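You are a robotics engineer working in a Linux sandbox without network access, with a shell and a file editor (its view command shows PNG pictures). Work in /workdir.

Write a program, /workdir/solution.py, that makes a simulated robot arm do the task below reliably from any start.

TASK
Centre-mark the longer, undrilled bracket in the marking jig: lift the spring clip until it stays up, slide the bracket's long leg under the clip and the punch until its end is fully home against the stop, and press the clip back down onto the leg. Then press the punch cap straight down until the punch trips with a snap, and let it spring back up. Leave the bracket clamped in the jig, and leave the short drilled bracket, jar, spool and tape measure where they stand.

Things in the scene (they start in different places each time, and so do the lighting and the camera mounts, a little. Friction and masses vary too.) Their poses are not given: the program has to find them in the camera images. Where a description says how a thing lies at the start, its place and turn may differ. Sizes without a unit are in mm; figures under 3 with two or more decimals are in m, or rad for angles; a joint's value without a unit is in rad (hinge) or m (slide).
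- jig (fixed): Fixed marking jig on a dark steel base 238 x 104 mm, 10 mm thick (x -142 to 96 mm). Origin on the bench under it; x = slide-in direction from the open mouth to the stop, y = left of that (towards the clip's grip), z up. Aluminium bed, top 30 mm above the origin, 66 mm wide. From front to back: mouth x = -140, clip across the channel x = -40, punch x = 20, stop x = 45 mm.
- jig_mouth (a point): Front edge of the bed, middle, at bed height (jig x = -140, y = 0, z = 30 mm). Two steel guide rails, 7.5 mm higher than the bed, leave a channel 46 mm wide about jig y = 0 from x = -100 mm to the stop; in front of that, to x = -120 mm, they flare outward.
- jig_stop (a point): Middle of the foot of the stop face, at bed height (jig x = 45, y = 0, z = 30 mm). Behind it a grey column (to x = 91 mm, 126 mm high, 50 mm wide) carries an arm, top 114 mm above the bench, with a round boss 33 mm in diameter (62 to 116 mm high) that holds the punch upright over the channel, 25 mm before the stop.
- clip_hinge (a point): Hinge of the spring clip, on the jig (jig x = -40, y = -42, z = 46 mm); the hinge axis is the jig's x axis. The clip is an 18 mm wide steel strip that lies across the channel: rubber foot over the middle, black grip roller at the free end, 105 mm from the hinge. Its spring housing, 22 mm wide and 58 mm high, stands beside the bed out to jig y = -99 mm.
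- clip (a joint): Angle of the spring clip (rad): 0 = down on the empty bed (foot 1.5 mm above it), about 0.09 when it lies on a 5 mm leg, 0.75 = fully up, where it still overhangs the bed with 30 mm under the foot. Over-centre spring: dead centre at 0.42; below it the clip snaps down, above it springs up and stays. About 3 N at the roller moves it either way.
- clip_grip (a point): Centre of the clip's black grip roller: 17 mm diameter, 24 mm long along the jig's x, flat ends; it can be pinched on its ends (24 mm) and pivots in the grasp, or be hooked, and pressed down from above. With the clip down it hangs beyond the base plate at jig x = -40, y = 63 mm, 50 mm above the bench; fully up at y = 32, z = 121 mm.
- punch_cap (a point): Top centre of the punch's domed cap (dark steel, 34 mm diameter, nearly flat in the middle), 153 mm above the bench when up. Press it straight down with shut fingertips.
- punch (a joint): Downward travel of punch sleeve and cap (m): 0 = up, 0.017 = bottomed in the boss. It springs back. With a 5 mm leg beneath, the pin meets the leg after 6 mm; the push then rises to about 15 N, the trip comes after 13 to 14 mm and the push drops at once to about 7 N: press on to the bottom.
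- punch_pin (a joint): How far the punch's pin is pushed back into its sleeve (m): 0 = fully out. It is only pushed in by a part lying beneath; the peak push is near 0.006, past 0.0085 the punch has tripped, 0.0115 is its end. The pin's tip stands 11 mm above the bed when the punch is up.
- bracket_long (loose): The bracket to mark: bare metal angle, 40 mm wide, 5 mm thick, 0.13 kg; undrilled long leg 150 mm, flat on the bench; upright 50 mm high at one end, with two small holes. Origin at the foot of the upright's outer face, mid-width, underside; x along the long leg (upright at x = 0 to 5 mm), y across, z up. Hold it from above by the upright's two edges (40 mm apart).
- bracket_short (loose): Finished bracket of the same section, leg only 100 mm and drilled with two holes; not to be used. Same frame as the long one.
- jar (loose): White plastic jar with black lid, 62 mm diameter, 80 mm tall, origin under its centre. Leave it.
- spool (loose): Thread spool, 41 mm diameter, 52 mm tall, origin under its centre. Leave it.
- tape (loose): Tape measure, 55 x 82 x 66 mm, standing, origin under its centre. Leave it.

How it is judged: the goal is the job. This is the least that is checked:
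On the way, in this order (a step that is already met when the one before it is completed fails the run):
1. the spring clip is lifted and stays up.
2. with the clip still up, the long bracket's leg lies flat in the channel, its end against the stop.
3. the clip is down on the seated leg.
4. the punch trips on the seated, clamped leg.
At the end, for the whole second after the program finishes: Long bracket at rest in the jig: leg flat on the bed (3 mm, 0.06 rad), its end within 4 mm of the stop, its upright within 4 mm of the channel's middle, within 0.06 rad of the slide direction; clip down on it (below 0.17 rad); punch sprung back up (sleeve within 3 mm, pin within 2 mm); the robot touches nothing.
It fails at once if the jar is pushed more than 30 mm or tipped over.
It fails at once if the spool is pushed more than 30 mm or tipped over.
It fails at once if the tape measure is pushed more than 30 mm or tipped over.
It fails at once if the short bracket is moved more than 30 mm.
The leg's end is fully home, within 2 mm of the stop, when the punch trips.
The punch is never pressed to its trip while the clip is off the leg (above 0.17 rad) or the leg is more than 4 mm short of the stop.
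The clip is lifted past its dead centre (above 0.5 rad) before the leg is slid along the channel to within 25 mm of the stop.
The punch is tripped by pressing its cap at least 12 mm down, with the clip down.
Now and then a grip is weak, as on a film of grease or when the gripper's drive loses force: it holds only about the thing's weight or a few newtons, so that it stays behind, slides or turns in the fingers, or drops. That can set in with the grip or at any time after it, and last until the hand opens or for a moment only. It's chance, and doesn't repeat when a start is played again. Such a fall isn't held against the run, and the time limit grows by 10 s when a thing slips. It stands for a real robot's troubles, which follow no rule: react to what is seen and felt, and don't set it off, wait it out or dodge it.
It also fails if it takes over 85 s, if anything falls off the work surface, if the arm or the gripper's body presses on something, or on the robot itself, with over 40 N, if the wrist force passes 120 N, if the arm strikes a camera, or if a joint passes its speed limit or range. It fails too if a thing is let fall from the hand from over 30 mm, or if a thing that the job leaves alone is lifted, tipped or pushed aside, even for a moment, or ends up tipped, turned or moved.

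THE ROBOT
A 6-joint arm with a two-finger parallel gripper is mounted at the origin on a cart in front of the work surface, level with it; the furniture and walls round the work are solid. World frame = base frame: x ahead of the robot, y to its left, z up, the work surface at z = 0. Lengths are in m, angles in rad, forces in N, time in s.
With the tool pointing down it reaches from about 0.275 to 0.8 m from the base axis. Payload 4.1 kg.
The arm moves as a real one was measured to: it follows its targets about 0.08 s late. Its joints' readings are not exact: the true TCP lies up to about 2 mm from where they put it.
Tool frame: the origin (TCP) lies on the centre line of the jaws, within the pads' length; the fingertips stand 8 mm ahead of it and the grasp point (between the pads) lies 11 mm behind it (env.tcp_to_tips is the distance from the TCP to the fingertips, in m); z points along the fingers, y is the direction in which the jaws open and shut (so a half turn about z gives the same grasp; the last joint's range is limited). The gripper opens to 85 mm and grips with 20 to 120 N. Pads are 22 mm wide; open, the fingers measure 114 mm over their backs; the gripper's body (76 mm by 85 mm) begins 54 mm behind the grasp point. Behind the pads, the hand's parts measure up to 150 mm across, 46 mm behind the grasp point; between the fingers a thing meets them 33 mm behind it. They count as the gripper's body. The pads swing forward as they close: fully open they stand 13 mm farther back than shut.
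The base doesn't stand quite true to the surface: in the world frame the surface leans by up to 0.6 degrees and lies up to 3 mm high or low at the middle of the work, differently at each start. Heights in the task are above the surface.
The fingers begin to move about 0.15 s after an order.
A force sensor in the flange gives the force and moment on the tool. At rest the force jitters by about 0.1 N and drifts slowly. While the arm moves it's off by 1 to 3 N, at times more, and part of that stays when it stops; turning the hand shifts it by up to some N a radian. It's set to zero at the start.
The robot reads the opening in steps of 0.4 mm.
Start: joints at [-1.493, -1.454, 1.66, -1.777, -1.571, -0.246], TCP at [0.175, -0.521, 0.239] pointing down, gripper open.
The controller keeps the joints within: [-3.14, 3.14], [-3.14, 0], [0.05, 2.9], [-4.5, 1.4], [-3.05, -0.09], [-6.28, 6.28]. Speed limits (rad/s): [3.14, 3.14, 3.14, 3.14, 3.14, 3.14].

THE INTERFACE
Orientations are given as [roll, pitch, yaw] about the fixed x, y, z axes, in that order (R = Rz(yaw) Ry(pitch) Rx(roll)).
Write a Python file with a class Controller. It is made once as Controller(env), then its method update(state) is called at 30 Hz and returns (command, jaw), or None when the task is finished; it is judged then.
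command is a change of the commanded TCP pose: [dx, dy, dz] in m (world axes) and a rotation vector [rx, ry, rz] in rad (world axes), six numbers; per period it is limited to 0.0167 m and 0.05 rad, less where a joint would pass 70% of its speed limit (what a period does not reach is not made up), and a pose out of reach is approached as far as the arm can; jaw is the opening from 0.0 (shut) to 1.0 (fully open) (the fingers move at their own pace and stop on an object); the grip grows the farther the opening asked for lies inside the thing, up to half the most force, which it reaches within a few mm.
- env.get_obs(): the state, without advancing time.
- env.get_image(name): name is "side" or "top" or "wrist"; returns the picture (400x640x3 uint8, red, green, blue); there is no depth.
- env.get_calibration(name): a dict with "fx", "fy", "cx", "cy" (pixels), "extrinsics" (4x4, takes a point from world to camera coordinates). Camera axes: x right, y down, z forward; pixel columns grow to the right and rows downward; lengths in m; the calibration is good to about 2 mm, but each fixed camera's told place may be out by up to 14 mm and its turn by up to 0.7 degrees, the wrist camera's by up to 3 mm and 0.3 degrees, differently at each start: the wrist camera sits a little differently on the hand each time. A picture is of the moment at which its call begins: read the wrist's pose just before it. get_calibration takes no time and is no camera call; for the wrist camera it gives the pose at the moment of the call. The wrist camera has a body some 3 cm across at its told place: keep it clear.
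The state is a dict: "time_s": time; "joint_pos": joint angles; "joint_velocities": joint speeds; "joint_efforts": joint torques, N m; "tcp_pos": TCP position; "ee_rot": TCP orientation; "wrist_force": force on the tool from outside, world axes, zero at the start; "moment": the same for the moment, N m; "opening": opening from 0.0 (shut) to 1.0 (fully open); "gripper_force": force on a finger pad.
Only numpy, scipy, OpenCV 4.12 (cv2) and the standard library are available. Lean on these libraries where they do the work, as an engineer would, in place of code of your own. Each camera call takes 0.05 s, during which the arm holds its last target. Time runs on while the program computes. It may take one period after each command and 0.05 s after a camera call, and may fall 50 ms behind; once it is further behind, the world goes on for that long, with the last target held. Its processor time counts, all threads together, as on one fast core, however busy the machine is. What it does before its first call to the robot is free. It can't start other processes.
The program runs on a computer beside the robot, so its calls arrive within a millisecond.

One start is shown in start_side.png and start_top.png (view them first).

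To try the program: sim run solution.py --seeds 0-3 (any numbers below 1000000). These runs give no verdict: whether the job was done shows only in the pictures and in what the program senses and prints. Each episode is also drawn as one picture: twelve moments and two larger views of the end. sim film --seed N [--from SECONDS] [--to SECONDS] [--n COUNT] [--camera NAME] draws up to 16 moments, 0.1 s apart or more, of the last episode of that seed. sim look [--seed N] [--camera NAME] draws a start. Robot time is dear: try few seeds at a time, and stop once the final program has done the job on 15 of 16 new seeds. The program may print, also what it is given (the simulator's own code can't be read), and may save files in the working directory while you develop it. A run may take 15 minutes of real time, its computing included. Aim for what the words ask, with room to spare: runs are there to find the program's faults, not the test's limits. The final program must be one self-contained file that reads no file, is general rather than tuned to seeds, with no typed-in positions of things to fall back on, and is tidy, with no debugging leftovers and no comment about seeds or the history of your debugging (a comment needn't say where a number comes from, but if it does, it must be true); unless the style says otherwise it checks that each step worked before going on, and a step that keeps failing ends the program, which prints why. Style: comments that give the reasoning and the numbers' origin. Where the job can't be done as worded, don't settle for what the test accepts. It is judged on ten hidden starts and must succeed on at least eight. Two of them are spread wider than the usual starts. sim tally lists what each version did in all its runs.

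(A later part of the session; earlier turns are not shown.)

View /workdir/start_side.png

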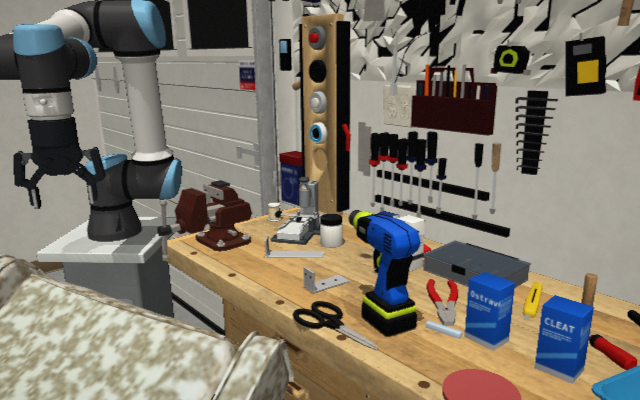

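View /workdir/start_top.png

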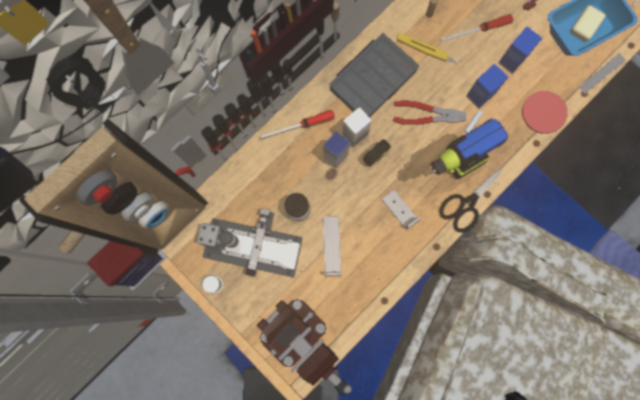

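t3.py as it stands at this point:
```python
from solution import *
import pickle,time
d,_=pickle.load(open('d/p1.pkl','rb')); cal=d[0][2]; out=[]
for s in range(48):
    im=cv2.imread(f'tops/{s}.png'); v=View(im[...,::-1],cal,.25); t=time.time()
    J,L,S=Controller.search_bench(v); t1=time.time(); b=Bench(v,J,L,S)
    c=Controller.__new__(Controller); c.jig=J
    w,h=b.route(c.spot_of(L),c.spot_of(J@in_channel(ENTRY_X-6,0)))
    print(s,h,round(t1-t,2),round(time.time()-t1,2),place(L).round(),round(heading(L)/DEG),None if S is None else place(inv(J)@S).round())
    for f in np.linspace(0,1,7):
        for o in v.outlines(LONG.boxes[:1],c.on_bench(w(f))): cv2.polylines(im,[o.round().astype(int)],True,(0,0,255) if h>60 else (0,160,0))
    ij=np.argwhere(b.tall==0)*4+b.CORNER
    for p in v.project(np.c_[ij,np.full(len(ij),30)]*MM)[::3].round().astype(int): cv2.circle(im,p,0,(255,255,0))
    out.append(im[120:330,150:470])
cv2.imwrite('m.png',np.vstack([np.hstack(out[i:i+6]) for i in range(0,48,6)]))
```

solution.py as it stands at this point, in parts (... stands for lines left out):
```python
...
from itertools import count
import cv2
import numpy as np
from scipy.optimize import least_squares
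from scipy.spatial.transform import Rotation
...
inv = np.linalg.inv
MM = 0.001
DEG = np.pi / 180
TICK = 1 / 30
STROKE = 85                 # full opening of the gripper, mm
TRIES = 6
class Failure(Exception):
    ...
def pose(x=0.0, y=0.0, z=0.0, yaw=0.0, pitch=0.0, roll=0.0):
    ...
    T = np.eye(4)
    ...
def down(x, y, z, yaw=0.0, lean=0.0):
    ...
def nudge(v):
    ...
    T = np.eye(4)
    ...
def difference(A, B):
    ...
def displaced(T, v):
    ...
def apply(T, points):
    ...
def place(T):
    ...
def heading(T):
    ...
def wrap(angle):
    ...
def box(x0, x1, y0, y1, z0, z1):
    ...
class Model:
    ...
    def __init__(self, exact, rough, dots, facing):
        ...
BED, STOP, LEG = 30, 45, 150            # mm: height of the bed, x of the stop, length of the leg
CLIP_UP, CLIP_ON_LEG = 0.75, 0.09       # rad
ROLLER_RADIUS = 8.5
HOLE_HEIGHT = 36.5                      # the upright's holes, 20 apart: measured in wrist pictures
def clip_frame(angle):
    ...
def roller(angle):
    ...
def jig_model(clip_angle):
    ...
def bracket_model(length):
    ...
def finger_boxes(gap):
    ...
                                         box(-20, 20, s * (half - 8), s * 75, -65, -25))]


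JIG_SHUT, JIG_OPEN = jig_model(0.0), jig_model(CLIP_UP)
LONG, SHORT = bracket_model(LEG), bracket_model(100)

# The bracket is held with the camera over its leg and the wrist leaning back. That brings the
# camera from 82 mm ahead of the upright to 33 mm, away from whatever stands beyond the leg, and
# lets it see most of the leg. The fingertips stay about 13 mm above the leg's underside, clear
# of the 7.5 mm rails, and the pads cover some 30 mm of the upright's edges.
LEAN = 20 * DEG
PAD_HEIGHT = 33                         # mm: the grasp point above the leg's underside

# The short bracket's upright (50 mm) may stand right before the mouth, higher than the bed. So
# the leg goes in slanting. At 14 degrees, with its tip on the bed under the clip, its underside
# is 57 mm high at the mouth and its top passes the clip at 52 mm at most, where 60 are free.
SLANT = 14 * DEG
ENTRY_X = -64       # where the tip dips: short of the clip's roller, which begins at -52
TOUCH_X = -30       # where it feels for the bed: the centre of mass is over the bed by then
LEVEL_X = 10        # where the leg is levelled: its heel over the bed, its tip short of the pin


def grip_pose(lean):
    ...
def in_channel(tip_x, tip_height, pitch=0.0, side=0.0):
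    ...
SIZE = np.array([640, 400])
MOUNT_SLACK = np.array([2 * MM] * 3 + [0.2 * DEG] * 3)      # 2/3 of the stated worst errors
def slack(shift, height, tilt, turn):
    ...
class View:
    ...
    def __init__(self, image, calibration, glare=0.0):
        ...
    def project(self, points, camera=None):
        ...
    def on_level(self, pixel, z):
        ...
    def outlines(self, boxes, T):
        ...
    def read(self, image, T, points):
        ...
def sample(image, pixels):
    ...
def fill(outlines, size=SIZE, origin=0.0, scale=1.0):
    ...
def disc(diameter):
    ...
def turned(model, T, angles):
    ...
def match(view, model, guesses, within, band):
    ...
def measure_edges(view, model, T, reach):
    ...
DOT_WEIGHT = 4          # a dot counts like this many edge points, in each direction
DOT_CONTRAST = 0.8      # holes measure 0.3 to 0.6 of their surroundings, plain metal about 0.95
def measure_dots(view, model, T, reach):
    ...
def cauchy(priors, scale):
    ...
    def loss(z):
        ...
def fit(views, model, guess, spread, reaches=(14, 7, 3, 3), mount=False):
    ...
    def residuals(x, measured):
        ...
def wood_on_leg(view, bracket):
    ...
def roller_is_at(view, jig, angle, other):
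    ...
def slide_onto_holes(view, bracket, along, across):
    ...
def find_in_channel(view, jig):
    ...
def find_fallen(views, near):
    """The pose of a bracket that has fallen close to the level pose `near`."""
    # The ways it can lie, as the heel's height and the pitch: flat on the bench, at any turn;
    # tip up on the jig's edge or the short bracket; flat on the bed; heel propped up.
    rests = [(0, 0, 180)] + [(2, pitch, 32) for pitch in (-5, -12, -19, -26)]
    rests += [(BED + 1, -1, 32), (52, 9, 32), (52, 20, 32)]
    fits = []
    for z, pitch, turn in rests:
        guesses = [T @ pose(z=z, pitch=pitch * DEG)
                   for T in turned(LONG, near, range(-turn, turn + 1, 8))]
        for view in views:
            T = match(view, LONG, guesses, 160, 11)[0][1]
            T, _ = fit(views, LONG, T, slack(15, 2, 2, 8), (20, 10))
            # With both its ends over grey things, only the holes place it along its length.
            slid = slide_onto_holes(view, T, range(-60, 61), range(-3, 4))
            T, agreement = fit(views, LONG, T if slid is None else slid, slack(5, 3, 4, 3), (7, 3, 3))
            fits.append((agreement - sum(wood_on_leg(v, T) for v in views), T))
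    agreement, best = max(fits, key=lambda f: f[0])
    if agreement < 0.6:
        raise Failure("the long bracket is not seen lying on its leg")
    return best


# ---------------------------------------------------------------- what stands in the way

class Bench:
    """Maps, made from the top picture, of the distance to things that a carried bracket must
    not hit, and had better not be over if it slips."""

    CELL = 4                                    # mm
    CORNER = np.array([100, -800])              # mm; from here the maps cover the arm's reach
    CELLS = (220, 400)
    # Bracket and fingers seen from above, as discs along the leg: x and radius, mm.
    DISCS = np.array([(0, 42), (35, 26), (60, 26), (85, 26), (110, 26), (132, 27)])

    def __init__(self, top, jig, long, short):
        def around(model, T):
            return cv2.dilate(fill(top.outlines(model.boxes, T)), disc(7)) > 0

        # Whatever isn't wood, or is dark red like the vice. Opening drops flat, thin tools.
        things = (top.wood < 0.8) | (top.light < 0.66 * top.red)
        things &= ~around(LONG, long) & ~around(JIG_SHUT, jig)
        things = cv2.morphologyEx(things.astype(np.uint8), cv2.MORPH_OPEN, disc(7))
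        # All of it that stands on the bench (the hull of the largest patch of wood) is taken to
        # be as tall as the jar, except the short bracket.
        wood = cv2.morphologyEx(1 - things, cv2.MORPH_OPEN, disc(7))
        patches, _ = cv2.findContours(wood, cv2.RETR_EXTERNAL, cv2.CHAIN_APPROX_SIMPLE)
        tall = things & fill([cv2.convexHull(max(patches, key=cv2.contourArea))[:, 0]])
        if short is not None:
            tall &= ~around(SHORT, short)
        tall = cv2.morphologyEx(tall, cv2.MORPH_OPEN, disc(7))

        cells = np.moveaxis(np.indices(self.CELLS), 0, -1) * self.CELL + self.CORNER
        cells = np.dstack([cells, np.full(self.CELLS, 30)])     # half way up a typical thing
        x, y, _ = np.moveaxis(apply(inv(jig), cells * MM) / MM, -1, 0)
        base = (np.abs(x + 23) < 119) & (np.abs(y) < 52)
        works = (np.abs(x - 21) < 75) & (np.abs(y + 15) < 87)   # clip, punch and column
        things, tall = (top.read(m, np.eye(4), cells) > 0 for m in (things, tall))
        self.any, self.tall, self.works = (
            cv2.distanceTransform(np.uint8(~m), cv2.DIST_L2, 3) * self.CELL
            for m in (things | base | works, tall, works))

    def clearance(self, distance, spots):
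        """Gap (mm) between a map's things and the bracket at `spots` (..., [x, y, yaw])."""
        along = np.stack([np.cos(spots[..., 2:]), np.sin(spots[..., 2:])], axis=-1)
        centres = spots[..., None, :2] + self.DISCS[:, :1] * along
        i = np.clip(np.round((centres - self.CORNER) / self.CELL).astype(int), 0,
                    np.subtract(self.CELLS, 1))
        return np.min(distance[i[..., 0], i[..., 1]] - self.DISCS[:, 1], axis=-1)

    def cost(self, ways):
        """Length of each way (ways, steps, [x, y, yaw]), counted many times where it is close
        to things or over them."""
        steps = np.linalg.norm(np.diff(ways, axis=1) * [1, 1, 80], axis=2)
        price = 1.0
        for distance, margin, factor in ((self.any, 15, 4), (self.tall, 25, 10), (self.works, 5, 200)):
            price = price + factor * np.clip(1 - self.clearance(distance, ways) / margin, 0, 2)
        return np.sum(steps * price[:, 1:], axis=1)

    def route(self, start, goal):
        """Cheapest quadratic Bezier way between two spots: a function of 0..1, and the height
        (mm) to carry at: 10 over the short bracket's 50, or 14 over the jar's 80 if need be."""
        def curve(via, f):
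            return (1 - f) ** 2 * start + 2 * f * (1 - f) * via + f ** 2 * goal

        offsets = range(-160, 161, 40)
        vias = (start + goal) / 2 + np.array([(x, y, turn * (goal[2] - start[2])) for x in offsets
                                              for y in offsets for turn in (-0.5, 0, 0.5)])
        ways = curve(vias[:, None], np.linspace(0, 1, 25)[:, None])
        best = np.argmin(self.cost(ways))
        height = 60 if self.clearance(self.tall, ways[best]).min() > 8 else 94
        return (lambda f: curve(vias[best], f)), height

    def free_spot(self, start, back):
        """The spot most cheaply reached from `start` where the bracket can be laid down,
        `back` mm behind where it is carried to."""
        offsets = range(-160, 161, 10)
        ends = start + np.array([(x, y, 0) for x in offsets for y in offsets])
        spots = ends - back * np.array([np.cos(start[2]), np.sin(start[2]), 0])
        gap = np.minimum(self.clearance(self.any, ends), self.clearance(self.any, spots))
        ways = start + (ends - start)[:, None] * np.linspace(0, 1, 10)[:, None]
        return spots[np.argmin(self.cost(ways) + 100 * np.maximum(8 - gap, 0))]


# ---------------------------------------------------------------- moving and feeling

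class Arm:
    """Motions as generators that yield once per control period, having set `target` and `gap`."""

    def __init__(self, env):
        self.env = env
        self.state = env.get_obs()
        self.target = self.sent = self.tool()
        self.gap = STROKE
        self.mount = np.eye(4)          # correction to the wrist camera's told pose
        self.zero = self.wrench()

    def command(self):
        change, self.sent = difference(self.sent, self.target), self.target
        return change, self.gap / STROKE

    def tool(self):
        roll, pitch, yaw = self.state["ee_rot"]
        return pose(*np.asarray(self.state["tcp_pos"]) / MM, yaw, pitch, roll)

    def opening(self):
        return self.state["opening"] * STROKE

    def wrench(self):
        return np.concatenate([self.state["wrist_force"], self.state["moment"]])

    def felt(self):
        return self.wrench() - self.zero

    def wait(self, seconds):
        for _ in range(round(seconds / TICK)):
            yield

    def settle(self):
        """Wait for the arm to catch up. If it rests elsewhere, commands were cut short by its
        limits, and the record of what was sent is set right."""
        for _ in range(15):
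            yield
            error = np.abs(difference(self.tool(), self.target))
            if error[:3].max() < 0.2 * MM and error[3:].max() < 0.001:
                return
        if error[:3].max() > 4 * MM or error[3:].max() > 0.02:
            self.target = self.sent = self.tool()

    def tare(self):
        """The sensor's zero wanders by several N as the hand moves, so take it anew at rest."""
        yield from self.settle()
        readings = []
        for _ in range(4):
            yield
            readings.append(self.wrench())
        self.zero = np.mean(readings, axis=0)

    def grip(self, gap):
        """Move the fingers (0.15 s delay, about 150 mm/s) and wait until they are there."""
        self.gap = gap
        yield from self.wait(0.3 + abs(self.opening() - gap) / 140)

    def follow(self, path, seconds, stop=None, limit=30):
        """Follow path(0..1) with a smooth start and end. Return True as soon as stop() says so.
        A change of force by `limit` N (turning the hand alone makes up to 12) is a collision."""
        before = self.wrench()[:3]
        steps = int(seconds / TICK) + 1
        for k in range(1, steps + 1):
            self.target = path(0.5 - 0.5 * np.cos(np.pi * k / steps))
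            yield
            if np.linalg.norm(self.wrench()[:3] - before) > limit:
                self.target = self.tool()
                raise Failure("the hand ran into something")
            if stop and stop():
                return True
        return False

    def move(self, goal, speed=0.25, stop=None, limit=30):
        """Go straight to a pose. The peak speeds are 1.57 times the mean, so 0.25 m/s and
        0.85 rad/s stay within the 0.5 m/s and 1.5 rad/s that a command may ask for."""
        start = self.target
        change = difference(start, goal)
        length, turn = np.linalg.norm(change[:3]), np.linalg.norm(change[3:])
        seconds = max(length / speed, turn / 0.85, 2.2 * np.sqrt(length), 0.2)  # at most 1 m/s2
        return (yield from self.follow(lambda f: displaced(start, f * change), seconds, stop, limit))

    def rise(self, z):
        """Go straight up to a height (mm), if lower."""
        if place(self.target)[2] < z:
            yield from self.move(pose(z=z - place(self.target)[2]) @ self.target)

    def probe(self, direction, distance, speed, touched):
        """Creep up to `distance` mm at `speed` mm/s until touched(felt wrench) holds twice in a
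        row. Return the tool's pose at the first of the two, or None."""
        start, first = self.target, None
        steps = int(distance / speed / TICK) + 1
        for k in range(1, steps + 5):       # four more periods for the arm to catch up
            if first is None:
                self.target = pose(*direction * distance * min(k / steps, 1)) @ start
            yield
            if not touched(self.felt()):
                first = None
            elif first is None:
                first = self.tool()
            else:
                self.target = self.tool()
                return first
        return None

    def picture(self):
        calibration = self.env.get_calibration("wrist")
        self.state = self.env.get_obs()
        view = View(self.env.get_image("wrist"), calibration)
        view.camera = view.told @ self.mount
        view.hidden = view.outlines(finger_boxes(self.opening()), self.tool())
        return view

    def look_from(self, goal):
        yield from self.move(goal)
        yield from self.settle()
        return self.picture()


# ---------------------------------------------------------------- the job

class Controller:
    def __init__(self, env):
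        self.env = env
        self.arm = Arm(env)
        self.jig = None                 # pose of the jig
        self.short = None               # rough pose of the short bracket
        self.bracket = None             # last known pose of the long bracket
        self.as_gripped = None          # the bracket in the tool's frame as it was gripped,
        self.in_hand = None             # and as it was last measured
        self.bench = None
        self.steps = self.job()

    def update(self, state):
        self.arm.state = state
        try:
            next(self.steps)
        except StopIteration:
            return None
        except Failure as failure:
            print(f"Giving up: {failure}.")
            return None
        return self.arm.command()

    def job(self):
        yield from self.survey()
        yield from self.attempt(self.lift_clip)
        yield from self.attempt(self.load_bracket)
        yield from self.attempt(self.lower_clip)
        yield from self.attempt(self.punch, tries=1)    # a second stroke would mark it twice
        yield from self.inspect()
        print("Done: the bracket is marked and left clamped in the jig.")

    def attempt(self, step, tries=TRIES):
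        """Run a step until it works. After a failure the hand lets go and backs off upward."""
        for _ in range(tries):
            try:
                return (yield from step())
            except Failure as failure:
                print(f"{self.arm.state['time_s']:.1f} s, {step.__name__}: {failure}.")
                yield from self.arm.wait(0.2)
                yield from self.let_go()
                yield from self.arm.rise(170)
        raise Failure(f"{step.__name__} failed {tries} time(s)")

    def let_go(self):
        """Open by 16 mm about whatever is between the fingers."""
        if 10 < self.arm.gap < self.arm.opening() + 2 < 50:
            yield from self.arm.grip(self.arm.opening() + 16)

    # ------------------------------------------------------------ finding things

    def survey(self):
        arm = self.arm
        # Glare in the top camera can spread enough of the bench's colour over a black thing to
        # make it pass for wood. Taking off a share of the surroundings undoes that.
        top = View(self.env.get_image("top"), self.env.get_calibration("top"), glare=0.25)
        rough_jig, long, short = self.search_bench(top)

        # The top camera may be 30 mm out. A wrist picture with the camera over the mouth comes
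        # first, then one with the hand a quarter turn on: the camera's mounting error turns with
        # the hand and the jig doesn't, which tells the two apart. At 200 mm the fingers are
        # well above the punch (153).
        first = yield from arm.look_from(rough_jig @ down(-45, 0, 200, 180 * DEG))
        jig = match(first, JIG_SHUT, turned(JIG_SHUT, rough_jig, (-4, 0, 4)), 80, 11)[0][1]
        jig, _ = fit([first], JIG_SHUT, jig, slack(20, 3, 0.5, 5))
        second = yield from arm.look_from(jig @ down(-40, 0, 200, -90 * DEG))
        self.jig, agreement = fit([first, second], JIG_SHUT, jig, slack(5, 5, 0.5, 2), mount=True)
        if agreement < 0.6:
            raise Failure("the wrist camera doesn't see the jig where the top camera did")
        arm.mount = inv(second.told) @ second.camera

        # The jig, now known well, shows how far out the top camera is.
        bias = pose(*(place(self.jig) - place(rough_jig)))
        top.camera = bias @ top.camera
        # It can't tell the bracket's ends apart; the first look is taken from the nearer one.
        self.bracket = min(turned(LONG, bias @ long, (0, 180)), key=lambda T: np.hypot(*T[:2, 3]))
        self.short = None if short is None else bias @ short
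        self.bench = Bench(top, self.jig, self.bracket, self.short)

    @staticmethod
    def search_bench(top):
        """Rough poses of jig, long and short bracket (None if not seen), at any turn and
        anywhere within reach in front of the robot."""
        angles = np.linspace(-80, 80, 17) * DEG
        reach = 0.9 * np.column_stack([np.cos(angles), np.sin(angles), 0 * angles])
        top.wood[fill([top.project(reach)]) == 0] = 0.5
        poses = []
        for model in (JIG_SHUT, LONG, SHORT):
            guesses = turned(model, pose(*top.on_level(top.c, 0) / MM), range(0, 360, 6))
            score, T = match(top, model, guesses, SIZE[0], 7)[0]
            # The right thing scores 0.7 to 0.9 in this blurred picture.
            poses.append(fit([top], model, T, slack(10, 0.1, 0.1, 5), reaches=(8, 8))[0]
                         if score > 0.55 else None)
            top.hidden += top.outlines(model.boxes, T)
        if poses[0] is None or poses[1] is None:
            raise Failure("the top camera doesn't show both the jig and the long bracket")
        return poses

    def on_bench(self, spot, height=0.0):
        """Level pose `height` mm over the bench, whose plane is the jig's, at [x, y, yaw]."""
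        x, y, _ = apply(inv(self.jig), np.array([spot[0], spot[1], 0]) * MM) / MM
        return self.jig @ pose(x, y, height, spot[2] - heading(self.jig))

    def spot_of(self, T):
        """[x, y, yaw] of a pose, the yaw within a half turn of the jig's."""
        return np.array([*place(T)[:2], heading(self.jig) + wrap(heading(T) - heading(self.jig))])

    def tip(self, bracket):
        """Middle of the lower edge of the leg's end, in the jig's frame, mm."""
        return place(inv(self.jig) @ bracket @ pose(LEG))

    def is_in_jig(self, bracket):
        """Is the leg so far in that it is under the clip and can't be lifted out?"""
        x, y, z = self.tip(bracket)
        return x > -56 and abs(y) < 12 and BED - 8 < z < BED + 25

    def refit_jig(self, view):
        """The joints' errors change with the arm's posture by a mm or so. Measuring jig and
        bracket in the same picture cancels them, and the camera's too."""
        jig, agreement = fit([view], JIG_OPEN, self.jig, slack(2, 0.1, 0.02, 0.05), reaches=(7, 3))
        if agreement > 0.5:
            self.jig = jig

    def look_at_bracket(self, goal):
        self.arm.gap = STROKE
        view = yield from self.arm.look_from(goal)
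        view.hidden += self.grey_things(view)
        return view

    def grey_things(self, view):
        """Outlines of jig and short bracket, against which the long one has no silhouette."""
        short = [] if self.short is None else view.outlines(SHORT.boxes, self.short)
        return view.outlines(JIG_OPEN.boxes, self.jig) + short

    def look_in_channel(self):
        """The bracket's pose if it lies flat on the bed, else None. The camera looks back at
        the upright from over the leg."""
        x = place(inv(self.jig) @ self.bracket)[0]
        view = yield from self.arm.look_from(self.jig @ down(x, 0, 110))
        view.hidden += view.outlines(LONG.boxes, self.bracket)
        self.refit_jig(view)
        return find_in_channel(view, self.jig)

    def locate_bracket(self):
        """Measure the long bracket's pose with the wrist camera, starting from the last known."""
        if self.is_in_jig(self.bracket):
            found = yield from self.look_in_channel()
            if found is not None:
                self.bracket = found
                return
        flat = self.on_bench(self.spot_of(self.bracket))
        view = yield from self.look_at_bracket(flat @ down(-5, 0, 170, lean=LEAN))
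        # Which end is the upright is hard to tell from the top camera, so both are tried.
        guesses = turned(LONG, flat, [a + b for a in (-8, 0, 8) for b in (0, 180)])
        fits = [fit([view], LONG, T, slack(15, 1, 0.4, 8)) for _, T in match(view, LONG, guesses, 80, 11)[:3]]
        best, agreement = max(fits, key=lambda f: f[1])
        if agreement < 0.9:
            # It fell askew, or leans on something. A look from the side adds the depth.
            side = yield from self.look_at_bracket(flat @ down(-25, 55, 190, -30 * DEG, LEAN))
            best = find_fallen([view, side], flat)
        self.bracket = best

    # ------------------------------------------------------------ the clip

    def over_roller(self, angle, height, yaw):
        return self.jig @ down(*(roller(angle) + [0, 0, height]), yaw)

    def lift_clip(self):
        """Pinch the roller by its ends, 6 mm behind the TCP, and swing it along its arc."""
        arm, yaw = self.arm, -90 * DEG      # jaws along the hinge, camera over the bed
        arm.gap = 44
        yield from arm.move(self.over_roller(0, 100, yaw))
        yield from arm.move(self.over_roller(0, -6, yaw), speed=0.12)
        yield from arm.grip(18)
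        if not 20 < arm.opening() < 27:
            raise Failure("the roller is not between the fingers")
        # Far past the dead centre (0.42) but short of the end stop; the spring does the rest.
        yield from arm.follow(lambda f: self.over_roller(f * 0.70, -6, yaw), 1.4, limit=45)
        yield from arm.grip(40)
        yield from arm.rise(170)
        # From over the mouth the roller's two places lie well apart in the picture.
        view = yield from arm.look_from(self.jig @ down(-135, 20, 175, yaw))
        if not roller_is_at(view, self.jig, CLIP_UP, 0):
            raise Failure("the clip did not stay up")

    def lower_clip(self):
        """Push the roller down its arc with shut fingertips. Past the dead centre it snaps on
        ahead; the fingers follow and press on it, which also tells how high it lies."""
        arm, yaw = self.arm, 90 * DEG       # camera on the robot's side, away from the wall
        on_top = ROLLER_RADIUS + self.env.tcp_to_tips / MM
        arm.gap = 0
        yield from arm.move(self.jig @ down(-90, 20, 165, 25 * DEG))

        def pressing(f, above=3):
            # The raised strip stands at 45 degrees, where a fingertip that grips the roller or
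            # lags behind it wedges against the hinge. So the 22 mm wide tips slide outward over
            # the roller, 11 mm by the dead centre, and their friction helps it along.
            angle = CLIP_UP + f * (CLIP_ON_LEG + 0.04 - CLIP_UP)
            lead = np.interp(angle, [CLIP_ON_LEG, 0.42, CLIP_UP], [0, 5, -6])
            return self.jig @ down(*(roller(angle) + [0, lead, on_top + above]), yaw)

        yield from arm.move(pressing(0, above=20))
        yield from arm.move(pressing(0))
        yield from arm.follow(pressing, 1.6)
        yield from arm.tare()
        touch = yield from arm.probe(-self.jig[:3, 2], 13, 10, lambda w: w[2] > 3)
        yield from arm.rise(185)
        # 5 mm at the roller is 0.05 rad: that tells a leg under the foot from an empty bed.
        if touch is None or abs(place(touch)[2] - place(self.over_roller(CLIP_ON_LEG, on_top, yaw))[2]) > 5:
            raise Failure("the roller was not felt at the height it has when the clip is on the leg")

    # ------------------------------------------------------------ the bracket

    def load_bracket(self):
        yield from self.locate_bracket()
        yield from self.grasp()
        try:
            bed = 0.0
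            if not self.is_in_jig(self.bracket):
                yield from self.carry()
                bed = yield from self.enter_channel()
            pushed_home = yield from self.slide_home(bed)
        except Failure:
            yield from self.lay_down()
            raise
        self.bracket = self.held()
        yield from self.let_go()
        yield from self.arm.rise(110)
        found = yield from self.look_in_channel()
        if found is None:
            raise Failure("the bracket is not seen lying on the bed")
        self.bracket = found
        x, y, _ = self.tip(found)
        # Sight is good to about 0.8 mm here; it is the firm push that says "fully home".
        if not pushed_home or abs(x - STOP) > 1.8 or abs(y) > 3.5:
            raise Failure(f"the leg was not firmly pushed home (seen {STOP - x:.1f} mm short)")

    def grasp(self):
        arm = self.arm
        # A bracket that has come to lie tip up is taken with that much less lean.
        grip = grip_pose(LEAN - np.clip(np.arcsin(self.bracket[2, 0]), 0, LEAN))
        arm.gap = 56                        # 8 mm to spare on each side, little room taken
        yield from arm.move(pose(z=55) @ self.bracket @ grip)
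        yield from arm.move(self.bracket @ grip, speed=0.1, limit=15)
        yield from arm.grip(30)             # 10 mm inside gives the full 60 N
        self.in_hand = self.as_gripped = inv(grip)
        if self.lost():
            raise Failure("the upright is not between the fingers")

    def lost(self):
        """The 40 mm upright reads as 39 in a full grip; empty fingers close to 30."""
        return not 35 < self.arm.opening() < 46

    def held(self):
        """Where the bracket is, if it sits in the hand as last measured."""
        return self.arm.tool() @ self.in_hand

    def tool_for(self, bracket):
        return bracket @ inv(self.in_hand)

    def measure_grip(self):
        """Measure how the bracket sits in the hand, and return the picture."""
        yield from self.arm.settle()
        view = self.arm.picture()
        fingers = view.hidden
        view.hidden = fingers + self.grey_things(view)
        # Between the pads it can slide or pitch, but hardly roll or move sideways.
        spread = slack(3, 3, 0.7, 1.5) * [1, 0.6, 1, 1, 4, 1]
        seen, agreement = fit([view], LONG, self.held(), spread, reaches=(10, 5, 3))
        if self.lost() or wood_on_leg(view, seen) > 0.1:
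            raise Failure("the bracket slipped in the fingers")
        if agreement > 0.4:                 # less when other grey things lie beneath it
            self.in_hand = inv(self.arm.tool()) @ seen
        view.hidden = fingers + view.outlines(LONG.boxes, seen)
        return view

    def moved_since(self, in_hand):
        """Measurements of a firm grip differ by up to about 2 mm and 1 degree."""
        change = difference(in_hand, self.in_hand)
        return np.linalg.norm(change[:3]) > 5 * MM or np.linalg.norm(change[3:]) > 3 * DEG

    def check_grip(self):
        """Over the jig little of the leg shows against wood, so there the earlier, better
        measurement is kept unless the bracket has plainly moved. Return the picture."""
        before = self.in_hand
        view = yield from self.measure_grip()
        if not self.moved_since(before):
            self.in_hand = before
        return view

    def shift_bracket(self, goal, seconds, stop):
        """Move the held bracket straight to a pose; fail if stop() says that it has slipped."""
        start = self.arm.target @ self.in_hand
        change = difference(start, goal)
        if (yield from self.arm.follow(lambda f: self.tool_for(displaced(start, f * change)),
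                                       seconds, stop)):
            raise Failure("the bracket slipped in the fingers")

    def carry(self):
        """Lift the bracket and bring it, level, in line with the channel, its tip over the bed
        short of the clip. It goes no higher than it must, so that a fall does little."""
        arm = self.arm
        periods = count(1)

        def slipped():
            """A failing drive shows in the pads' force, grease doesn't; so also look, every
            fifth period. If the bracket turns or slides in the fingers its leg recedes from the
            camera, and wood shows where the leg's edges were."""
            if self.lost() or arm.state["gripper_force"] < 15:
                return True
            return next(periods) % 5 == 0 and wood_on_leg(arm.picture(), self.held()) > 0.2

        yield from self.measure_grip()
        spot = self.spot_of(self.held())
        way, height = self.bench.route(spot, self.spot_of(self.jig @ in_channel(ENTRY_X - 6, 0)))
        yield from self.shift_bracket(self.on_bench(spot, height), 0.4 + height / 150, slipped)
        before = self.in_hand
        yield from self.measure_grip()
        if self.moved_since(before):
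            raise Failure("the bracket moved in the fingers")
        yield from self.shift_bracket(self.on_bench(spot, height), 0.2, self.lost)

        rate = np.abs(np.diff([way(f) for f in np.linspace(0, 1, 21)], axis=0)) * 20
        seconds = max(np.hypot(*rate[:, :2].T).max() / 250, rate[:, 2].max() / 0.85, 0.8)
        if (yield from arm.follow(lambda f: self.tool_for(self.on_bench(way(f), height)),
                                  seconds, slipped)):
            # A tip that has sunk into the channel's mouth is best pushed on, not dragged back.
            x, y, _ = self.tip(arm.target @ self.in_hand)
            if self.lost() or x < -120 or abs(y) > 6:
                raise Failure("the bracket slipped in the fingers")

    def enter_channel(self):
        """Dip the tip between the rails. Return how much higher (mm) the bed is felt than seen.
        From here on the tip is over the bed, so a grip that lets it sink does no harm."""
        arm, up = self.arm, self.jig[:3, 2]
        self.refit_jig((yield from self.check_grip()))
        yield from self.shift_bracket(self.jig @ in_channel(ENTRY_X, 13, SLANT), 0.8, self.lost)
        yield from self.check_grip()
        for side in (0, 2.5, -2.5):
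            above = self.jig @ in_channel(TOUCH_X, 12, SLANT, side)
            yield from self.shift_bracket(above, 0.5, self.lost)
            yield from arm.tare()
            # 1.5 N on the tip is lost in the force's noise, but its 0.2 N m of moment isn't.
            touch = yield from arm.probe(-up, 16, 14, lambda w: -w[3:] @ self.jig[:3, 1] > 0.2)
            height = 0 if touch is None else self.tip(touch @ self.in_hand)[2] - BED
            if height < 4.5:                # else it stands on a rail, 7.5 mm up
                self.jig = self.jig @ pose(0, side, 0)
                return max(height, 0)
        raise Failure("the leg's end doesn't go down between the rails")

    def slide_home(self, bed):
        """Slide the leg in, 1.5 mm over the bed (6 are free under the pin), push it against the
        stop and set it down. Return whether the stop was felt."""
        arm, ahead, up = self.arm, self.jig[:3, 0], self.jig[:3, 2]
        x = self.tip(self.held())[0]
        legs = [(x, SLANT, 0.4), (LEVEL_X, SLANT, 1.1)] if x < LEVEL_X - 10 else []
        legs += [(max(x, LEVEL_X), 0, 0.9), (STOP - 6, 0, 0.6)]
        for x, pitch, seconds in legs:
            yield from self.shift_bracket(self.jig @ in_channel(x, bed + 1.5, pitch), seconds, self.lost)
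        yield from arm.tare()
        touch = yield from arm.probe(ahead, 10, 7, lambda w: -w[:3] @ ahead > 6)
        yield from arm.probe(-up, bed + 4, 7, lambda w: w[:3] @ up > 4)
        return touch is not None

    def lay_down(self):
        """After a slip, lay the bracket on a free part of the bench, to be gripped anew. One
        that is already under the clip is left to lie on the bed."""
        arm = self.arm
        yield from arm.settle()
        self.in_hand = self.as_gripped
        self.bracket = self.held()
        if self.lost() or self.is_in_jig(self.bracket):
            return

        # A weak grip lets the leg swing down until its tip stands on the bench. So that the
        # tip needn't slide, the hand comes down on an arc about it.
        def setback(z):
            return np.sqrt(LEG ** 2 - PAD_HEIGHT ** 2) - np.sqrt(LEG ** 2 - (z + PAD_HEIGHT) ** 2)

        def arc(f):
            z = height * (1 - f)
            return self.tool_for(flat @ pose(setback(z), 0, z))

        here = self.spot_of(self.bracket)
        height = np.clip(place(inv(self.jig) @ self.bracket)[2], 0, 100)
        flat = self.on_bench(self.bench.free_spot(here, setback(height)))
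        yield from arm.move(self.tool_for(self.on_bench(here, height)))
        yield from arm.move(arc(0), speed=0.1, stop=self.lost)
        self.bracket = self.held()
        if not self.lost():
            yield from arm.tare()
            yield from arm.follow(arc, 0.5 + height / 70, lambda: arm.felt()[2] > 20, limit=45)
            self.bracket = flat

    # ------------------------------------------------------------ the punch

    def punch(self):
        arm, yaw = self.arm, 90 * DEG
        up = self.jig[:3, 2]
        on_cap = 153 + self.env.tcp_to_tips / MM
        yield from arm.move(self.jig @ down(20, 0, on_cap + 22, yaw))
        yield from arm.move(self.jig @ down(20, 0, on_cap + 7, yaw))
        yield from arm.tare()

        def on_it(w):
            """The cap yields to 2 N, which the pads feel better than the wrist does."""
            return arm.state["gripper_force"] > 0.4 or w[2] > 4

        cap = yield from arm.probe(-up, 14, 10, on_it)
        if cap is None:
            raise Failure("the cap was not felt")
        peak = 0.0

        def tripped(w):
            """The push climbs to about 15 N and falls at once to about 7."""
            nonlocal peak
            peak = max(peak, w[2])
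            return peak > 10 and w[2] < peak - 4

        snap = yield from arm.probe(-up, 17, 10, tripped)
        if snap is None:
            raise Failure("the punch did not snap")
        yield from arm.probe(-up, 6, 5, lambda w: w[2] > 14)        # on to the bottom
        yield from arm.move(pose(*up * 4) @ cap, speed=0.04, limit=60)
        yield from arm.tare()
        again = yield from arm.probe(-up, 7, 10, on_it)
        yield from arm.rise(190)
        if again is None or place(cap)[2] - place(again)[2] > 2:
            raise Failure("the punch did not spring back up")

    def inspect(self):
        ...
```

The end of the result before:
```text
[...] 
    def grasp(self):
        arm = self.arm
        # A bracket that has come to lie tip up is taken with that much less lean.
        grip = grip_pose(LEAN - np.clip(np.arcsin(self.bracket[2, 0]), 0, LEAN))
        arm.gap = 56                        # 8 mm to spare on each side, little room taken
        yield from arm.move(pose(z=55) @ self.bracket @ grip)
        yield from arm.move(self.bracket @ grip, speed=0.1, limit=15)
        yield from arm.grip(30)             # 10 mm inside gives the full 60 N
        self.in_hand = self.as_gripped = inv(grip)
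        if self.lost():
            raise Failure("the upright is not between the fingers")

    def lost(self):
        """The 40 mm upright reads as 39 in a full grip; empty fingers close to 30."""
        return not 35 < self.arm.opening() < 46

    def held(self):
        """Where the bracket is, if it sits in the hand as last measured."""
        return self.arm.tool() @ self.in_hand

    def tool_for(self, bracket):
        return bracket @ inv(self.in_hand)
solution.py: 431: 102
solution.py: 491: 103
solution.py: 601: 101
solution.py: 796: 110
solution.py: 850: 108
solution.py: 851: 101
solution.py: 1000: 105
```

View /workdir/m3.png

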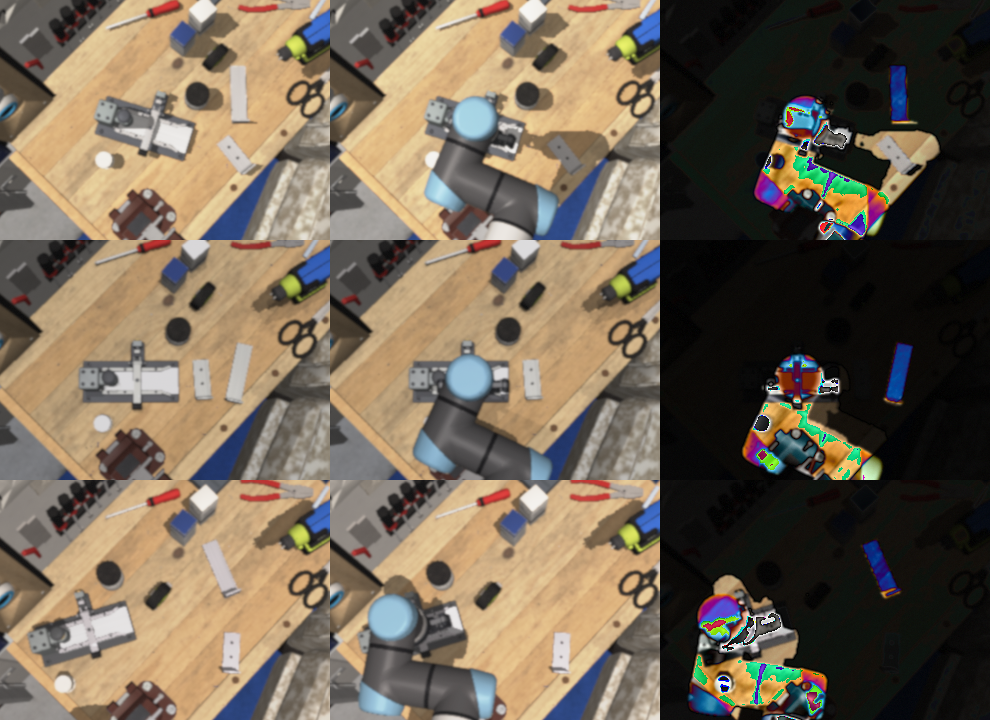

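```bash
cd /workdir; python3 - <<'E'
s=open('solution.py').read()
def rep(a,b):
    global s
    assert s.count(a)==1,(s.count(a),a); s=s.replace(a,b)
rep('''            T, agreement = fit(views, LONG, T if slid is None else slid, slack(5, 3, 4, 3), (7, 3, 3))
''','''            T = T if slid is None else slid
            T, agreement = fit(views, LONG, T, slack(5, 3, 4, 3), (7, 3, 3))
''')
rep('''        price = 1.0
        for distance, margin, factor in ((self.any, 15, 4), (self.tall, 25, 10), (self.works, 5, 200)):
''','''        price = 1.0
        # Map, wanted gap in mm, and weight: the jig's works are too tall to be passed over.
        for distance, margin, factor in ((self.any, 15, 4), (self.tall, 25, 10),
                                         (self.works, 5, 200)):
''')
rep("[1, 1, 80], axis=2)\n","[1, 1, LEG / 2], axis=2)\n")
rep('''        seconds = max(length / speed, turn / 0.85, 2.2 * np.sqrt(length), 0.2)  # at most 1 m/s2
        return (yield from self.follow(lambda f: displaced(start, f * change), seconds, stop, limit))
''','''        time = max(length / speed, turn / 0.85, 2.2 * np.sqrt(length), 0.2)     # about 1 m/s2
        return (yield from self.follow(lambda f: displaced(start, f * change), time, stop, limit))
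''')
rep('''        fits = [fit([view], LONG, T, slack(15, 1, 0.4, 8)) for _, T in match(view, LONG, guesses, 80, 11)[:3]]
''','''        matches = match(view, LONG, guesses, 80, 11)[:3]
        fits = [fit([view], LONG, T, slack(15, 1, 0.4, 8)) for _, T in matches]
''')
rep('''        # 5 mm at the roller is 0.05 rad: that tells a leg under the foot from an empty bed.
        if touch is None or abs(place(touch)[2] - place(self.over_roller(CLIP_ON_LEG, on_top, yaw))[2]) > 5:
            raise Failure("the roller was not felt at the height it has when the clip is on the leg")
''','''        # Over an empty bed the roller would lie 9 mm lower, and at 0.17 rad 8 mm higher.
        expected = place(self.over_roller(CLIP_ON_LEG, on_top, yaw))[2]
        if touch is None or abs(place(touch)[2] - expected) > 5:
            raise Failure("the roller was not felt where it lies when the clip is on the leg")
''')
rep('''            yield from self.shift_bracket(self.jig @ in_channel(x, bed + 1.5, pitch), seconds, self.lost)
''','''            goal = self.jig @ in_channel(x, bed + 1.5, pitch)
            yield from self.shift_bracket(goal, seconds, self.lost)
''')
rep("reach = 0.9 * np.column_stack([np.cos(angles), np.sin(angles), 0 * angles])","reach = np.column_stack([np.cos(angles), np.sin(angles), 0 * angles])")
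rep("anywhere within reach in front of the robot.","anywhere within 1 m in front of the robot (its reach and a bracket's length).")
rep("passes the clip at 52 mm at most, where 60 are free","passes the clip below 53 mm, where 60 are free")
rep("upright to 33 mm, away","upright to 35 mm, away")
rep("about 13 mm above the leg's","about 14 mm above the leg's")
rep("makes up to 12)","makes about 10)")
rep('''The joints' errors change with the arm's posture by a mm or so. Measuring jig and
        bracket in the same picture cancels them, and the camera's too.''','''The jig seems to shift by a mm or so as the arm's posture changes. Measuring jig and
        bracket in the same picture cancels such errors of arm and camera.''')
rep('''    def load_bracket(self):
''','''    def load_bracket(self):
        """Get the bracket from wherever it now lies to the stop, and see that it stays there."""
''')
rep('''    def punch(self):
''','''    def punch(self):
        """Find the cap by touch, press through the trip to the bottom, and feel it come back."""
''')
rep('''        yield from arm.probe(-up, 6, 5, lambda w: w[2] > 14)        # on to the bottom
''','''        # The bottom is about 3 mm on and hard, so go slowly; twice the 7 N means it is reached.
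        yield from arm.probe(-up, 6, 5, lambda w: w[2] > 14)
''')
rep('''        yield from arm.move(self.jig @ down(-90, 20, 165, 25 * DEG))
''','''        yield from arm.move(self.jig @ down(-90, 20, 165, 25 * DEG))    # up over roller and cap
''')
open('solution.py','w').write(s)
E
awk 'length>100{print FILENAME": "FNR": "length}' solution.py; python3 -m pyflakes solution.py 2>&1 | head -3
cat >> t3.py <<'E'
import solution as S
sc=[]; _m=S.match
def m(*a): r=_m(*a); sc.append(r[0][0]); return r
S.match=m
for s in range(48): Controller.search_bench(View(cv2.imread(f'tops/{s}.png')[...,::-1],cal,.25))
print('scores',np.reshape(sc,(-1,3)).min(0),np.reshape(sc,(-1,3)).max(0))
E
python3 t3.py | awk '{printf "%s | ", $0} NR%3==0{print ""}'; echo; sim run solution.py --seeds 100-103
```

```text
0 60 0.46 0.02 [ 523. -222.    0.] 10 [-392. -142.    0.] | 1 60 0.52 0.03 [ 527. -269.    0.] 6 [-235.  124.    0.] | 2 60 0.52 0.02 [ 613. -295.   -0.] 1 [-301.   27.    0.] | 
3 60 0.49 0.02 [ 542. -267.    0.] -13 [-468.   19.    0.] | 4 60 0.49 0.02 [ 609. -264.    0.] 34 [-288.   24.    0.] | 5 60 0.49 0.02 [ 542. -308.   -0.] 9 [-309.   87.    0.] | 
6 60 0.5 0.02 [ 477. -265.    0.] 25 [-383.  -71.    0.] | 7 60 0.49 0.02 [ 515. -276.    0.] -13 [-204.   45.    0.] | 8 60 0.48 0.02 [ 605. -323.   -0.] 20 [-231.  188.    0.] | 
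9 60 0.46 0.02 [ 552. -364.    0.] 40 [-330.  146.    0.] | 10 60 0.48 0.03 [ 436. -175.    0.] 32 [-384.  -79.   -0.] | 11 60 0.5 0.02 [ 551. -346.    0.] 18 [-282.   12.    0.] | 
12 60 0.5 0.03 [ 524. -155.   -0.] -10 [-399. -104.   -0.] | 13 60 0.5 0.02 [ 611. -334.    0.] 21 [-244.   61.    0.] | 14 94 0.47 0.02 [ 632. -277.    0.] 22 [-341.  199.    0.] | 
15 60 0.48 0.02 [ 534. -103.    0.] -141 [-360.  -24.    0.] | 16 60 0.5 0.03 [ 522. -297.    0.] 18 [-221.  106.    0.] | 17 60 0.5 0.03 [ 592. -315.    0.] 12 [-424. -166.    0.] | 
18 60 0.51 0.02 [ 575. -398.   -0.] -3 [-215.   39.    0.] | 19 60 0.48 0.02 [ 510. -230.   -0.] 31 [-444.  -74.   -0.] | 20 60 0.45 0.02 [ 513. -289.    0.] -18 [-241.   64.    0.] | 
21 60 0.48 0.02 [ 478. -306.   -0.] -6 [-244.   40.    0.] | 22 60 0.48 0.02 [ 592. -361.    0.] 54 [-248.  122.    0.] | 23 60 0.48 0.03 [ 491. -307.    0.] 31 [-430. -146.    0.] | 
24 60 0.5 0.02 [ 558. -326.    0.] -15 [-302.   36.    0.] | 25 60 0.51 0.02 [ 541. -265.   -0.] 2 [-230.  104.    0.] | 26 60 0.5 0.02 [ 419. -238.    0.] 33 [-330.   63.    0.] | 
27 60 0.47 0.02 [ 456. -201.    0.] -8 [-307.  -48.    0.] | 28 60 0.47 0.02 [ 633. -193.    0.] -151 [-168.  242.    0.] | 29 60 0.46 0.02 [ 583. -316.    0.] 31 [-246.   37.    0.] | 
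30 60 0.46 0.02 [ 545. -371.    0.] 29 [-233.   69.    0.] | 31 60 0.47 0.02 [ 546. -221.    0.] 54 [-469.  -19.    0.] | 32 60 0.48 0.02 [ 522. -270.    0.] 17 [-346.  -94.    0.] | 
33 60 0.49 0.02 [ 500. -348.    0.] 24 [-248.   81.    0.] | 34 60 0.48 0.02 [ 491. -247.    0.] 43 [-417.   22.    0.] | 35 60 0.49 0.02 [ 515. -335.   -0.] -7 [-457.  -54.    0.] | 
36 60 0.47 0.02 [ 520. -341.    0.] 16 [-256.   58.    0.] | 37 60 0.51 0.02 [ 499. -339.   -0.] 0 [-263.  106.    0.] | 38 60 0.51 0.02 [ 647. -174.    0.] -127 [-468.    0.    0.] | 
39 94 0.49 0.02 [ 610. -396.   -0.] -9 [-277.   76.    0.] | 40 60 0.47 0.02 [ 494. -308.    0.] -14 [-256. -173.    0.] | 41 60 0.53 0.03 [ 473. -268.    0.] -17 [-242.   82.    0.] | 
42 60 0.56 0.02 [ 486. -335.    0.] 29 [-262.  129.    0.] | 43 60 0.56 0.02 [ 503. -316.    0.] 5 [-261.   62.    0.] | 44 60 0.54 0.03 [ 504. -276.    0.] 6 [-251.  141.    0.] | 
45 60 0.53 0.02 [ 601. -115.    0.] -125 [-432.  102.    0.] | 46 60 0.55 0.02 [ 592. -281.    0.] 27 [-376.   -5.    0.] | 47 94 0.55 0.02 [ 608. -396.    0.] -13 [-253.  138.    0.] | 
scores [0.80694574 0.83423233 0.81712389] [0.89588737 0.9040544  0.90393162] | 
seed 100: ran (39.32 s, 0.42 s of it while the program computed)
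  peaks (forces smoothed over 0.04 s; joint_speed as a share of its limit): {'wrist_N': 17.08, 'joint_speed': 0.46}
  printed:
    Done: the bracket is marked and left clamped in the jig.
seed 101: ran (42.98 s, 0.39 s of it while the program computed)
  peaks (forces smoothed over 0.04 s; joint_speed as a share of its limit): {'wrist_N': 17.1, 'joint_speed': 0.41}
  printed:
    Done: the bracket is marked and left clamped in the jig.
seed 102: ran (40.43 s, 0.49 s of it while the program computed)
  peaks (forces smoothed over 0.04 s; joint_speed as a share of its limit): {'wrist_N': 18.17, 'joint_speed': 0.49}
  printed:
    Done: the bracket is marked and left clamped in the jig.
seed 103: ran (40.27 s, 0.42 s of it while the program computed)
  peaks (forces smoothed over 0.04 s; joint_speed as a share of its limit): {'wrist_N': 18.96, 'joint_speed': 0.42}
  printed:
    Done: the bracket is marked and left clamped in the jig.
seed 100 drawn, picture: /workdir/pics/film_24_100.png
seed 101 drawn, picture: /workdir/pics/film_24_101.png
seed 102 drawn, picture: /workdir/pics/film_24_102.png
seed 103 drawn, picture: /workdir/pics/film_24_103.png
4 run
```

```bash
cd /workdir; sim run solution.py --seeds 104-109 | grep -v "printed\|drawn"; sim film --seed 100 --from 0 --to 90 --n 2 --camera top; python3 -c "
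import cv2,glob,os
f=max(glob.glob('pics/part_*'),key=os.path.getmtime); print(f,cv2.imread(f).shape)"
```

```text
seed 104: ran (40.9 s, 0.42 s of it while the program computed)
  peaks (forces smoothed over 0.04 s; joint_speed as a share of its limit): {'wrist_N': 18.15, 'joint_speed': 0.43}
    Done: the bracket is marked and left clamped in the jig.
seed 105: ran (39.94 s, 0.46 s of it while the program computed)
  peaks (forces smoothed over 0.04 s; joint_speed as a share of its limit): {'wrist_N': 17.37, 'joint_speed': 0.55}
    Done: the bracket is marked and left clamped in the jig.
seed 106: ran (45.83 s, 0.39 s of it while the program computed)
  peaks (forces smoothed over 0.04 s; joint_speed as a share of its limit): {'wrist_N': 39.37, 'joint_speed': 0.61}
    15.7 s, load_bracket: the bracket slipped in the fingers.
    Done: the bracket is marked and left clamped in the jig.
seed 107: ran (40.08 s, 0.4 s of it while the program computed)
  peaks (forces smoothed over 0.04 s; joint_speed as a share of its limit): {'wrist_N': 18.34, 'joint_speed': 0.41}
    Done: the bracket is marked and left clamped in the jig.
seed 108: ran (39.18 s, 0.42 s of it while the program computed)
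  peaks (forces smoothed over 0.04 s; joint_speed as a share of its limit): {'wrist_N': 17.85, 'joint_speed': 0.64}
    Done: the bracket is marked and left clamped in the jig.
seed 109: ran (39.97 s, 0.43 s of it while the program computed)
  peaks (forces smoothed over 0.04 s; joint_speed as a share of its limit): {'wrist_N': 17.3, 'joint_speed': 0.41}
    Done: the bracket is marked and left clamped in the jig.
6 run
picture: /workdir/pics/part_2_100.png
pics/part_2_100.png (450, 1200, 3)
```

```bash
cd /workdir; sim film --seed 106 --from 13.2 --to 16.4 --n 16 --camera wrist; cp $(ls -t pics/part_* | head -1) m.png
```

View /workdir/m.png

```text
picture: /workdir/pics/part_3_106.png
```

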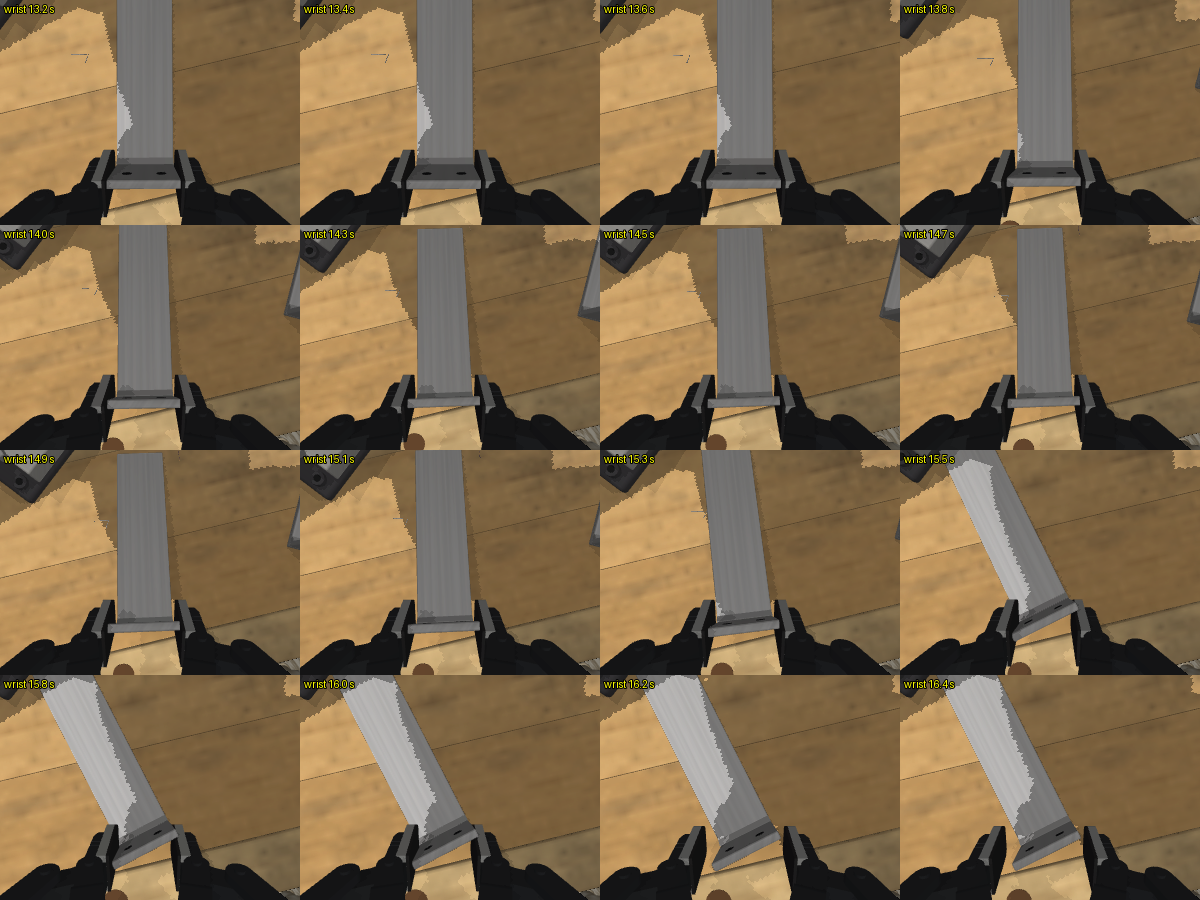

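```bash
cd /workdir; python3 - <<'E'
s=open('solution.py').read()
def rep(a,b):
    global s
    assert s.count(a)==1,(s.count(a),a); s=s.replace(a,b)
a=s.index("    def lay_down(self):"); b=s.index("    # ------------------------------------------------------------ the punch")
s=s[:a]+'''    def lay_down(self):
        """After a slip, lay the bracket down to be gripped anew. One that is already under the
        clip is left to lie on the bed."""
        arm = self.arm
        yield from arm.tare()
        self.in_hand = self.as_gripped
        taken, self.bracket = self.bracket, self.held()
        if self.lost() or self.is_in_jig(self.bracket):
            return

        def landed():
            return self.lost() or arm.felt()[2] > 15

        if np.hypot(*(place(self.bracket) - place(taken))[:2]) < 5:
            # It slipped in the lift, so its tip has hardly moved. Go back the same way: any
            # other would draw slippery pads off the upright, and make the bracket twist out.
            yield from arm.move(self.tool_for(pose(z=4) @ taken), 0.08, landed, limit=45)
            self.bracket = taken
            return

        # In the air a weak grip lets the leg swing down until its tip stands on the bench. So
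        # that the tip needn't slide, the hand comes down on an arc about it, at a free spot.
        def setback(z):
            return np.sqrt(LEG ** 2 - PAD_HEIGHT ** 2) - np.sqrt(LEG ** 2 - (z + PAD_HEIGHT) ** 2)

        def arc(f):
            z = height + f * (4 - height)
            return self.tool_for(flat @ pose(setback(z), 0, z))

        here = self.spot_of(self.bracket)
        height = np.clip(place(inv(self.jig) @ self.bracket)[2], 4, 100)
        flat = self.on_bench(self.bench.free_spot(here, setback(height)))
        yield from arm.move(self.tool_for(self.on_bench(here, height)))
        yield from arm.move(arc(0), 0.1, self.lost)
        if not self.lost():
            yield from arm.follow(arc, 0.5 + height / 70, landed, limit=45)
        self.bracket = self.held()

'''+s[b:]
rep("scores 0.7 to 0.9","scores 0.8 to 0.9")
open('solution.py','w').write(s)
E
cat solution.py dbg.py sab.py > dev.py; echo "PLAN={'18247':('carry','weak'),'*':('grip','weak')}" >> dev.py; sim run dev.py --seeds 1,39
```

```text
seed 1: ran (47.17 s, 0.43 s of it while the program computed)
  peaks (forces smoothed over 0.04 s; joint_speed as a share of its limit): {'wrist_N': 17.95, 'joint_speed': 0.42}
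  printed:
      roller [12, 74]
      route h 60 clear tall 28.0 any [ 24.  35.  44.  51.  49.  53.  50.  39.   7. -23. -27. -27.]
      16.4 SABOTAGE carry weak
    17.1 s, load_bracket: the bracket slipped in the fingers.
      route h 60 clear tall 26.0 any [ 57.  62.  62.  66.  64.  48.  31.   7. -16. -27. -27. -27.]
      27.2 probe [-29.98   0.02  29.65]
      31.5 probe [44.18  0.03 31.35]
      31.7 probe [43.84 -0.05 30.48]
      channel [-105.74   -0.48   30.      0.      0.      0.  ]
      38.3 probe [-40.02  62.19  75.33]
      41.0 probe [ 19.98  -0.03 161.23]
      42.6 probe [ 19.96  -0.15 147.3 ]
      43.4 probe [ 19.97  -0.21 144.06]
      44.6 probe [ 19.98  -0.03 161.43]
      roller [44, 165]
    Done: the bracket is marked and left clamped in the jig.
      key 18247 mount [ 1.67 -0.96 -0.39  0.18  0.04 -0.01]
seed 39: ran (46.49 s, 0.42 s of it while the program computed)
  peaks (forces smoothed over 0.04 s; joint_speed as a share of its limit): {'wrist_N': 16.99, 'joint_speed': 0.41}
  printed:
      roller [24, 149]
      13.3 SABOTAGE grip weak
      route h 60 clear tall 11.0 any [ 11.  11.  11.  13.  15.  13.  -4. -18. -26. -34. -42. -42.]
    14.0 s, load_bracket: the bracket slipped in the fingers.
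      route h 60 clear tall 11.0 any [ 11.  11.  11.  13.  15.  13.  -4. -18. -26. -34. -42. -42.]
      18.8 fit long 1v ag=0.89 [ 575.2  -399.29   58.48    0.51    0.13   -9.6 ] d [-0.15 -0.01  0.25  0.01  0.31  0.  ]
      26.6 probe [-30.    -0.01  29.23]
      30.9 probe [44.43 -0.02 31.26]
      31.1 probe [44.15 -0.08 30.71]
      channel [-105.21   -0.44   30.     -0.     -0.     -0.01]
      37.6 probe [-39.99  62.2   75.96]
      40.2 probe [ 20.     0.   161.83]
      41.8 probe [ 20.03  -0.19 147.78]
      42.7 probe [ 20.04  -0.24 144.46]
      44.0 probe [ 20.01  -0.01 161.73]
      roller [19, 122]
    Done: the bracket is marked and left clamped in the jig.
      key 21167 mount [-0.74  0.54  0.18  0.08 -0.09 -0.02]
seed 1 drawn, picture: /workdir/pics/film_32_1.png
seed 39 drawn, picture: /workdir/pics/film_32_39.png
2 run
```

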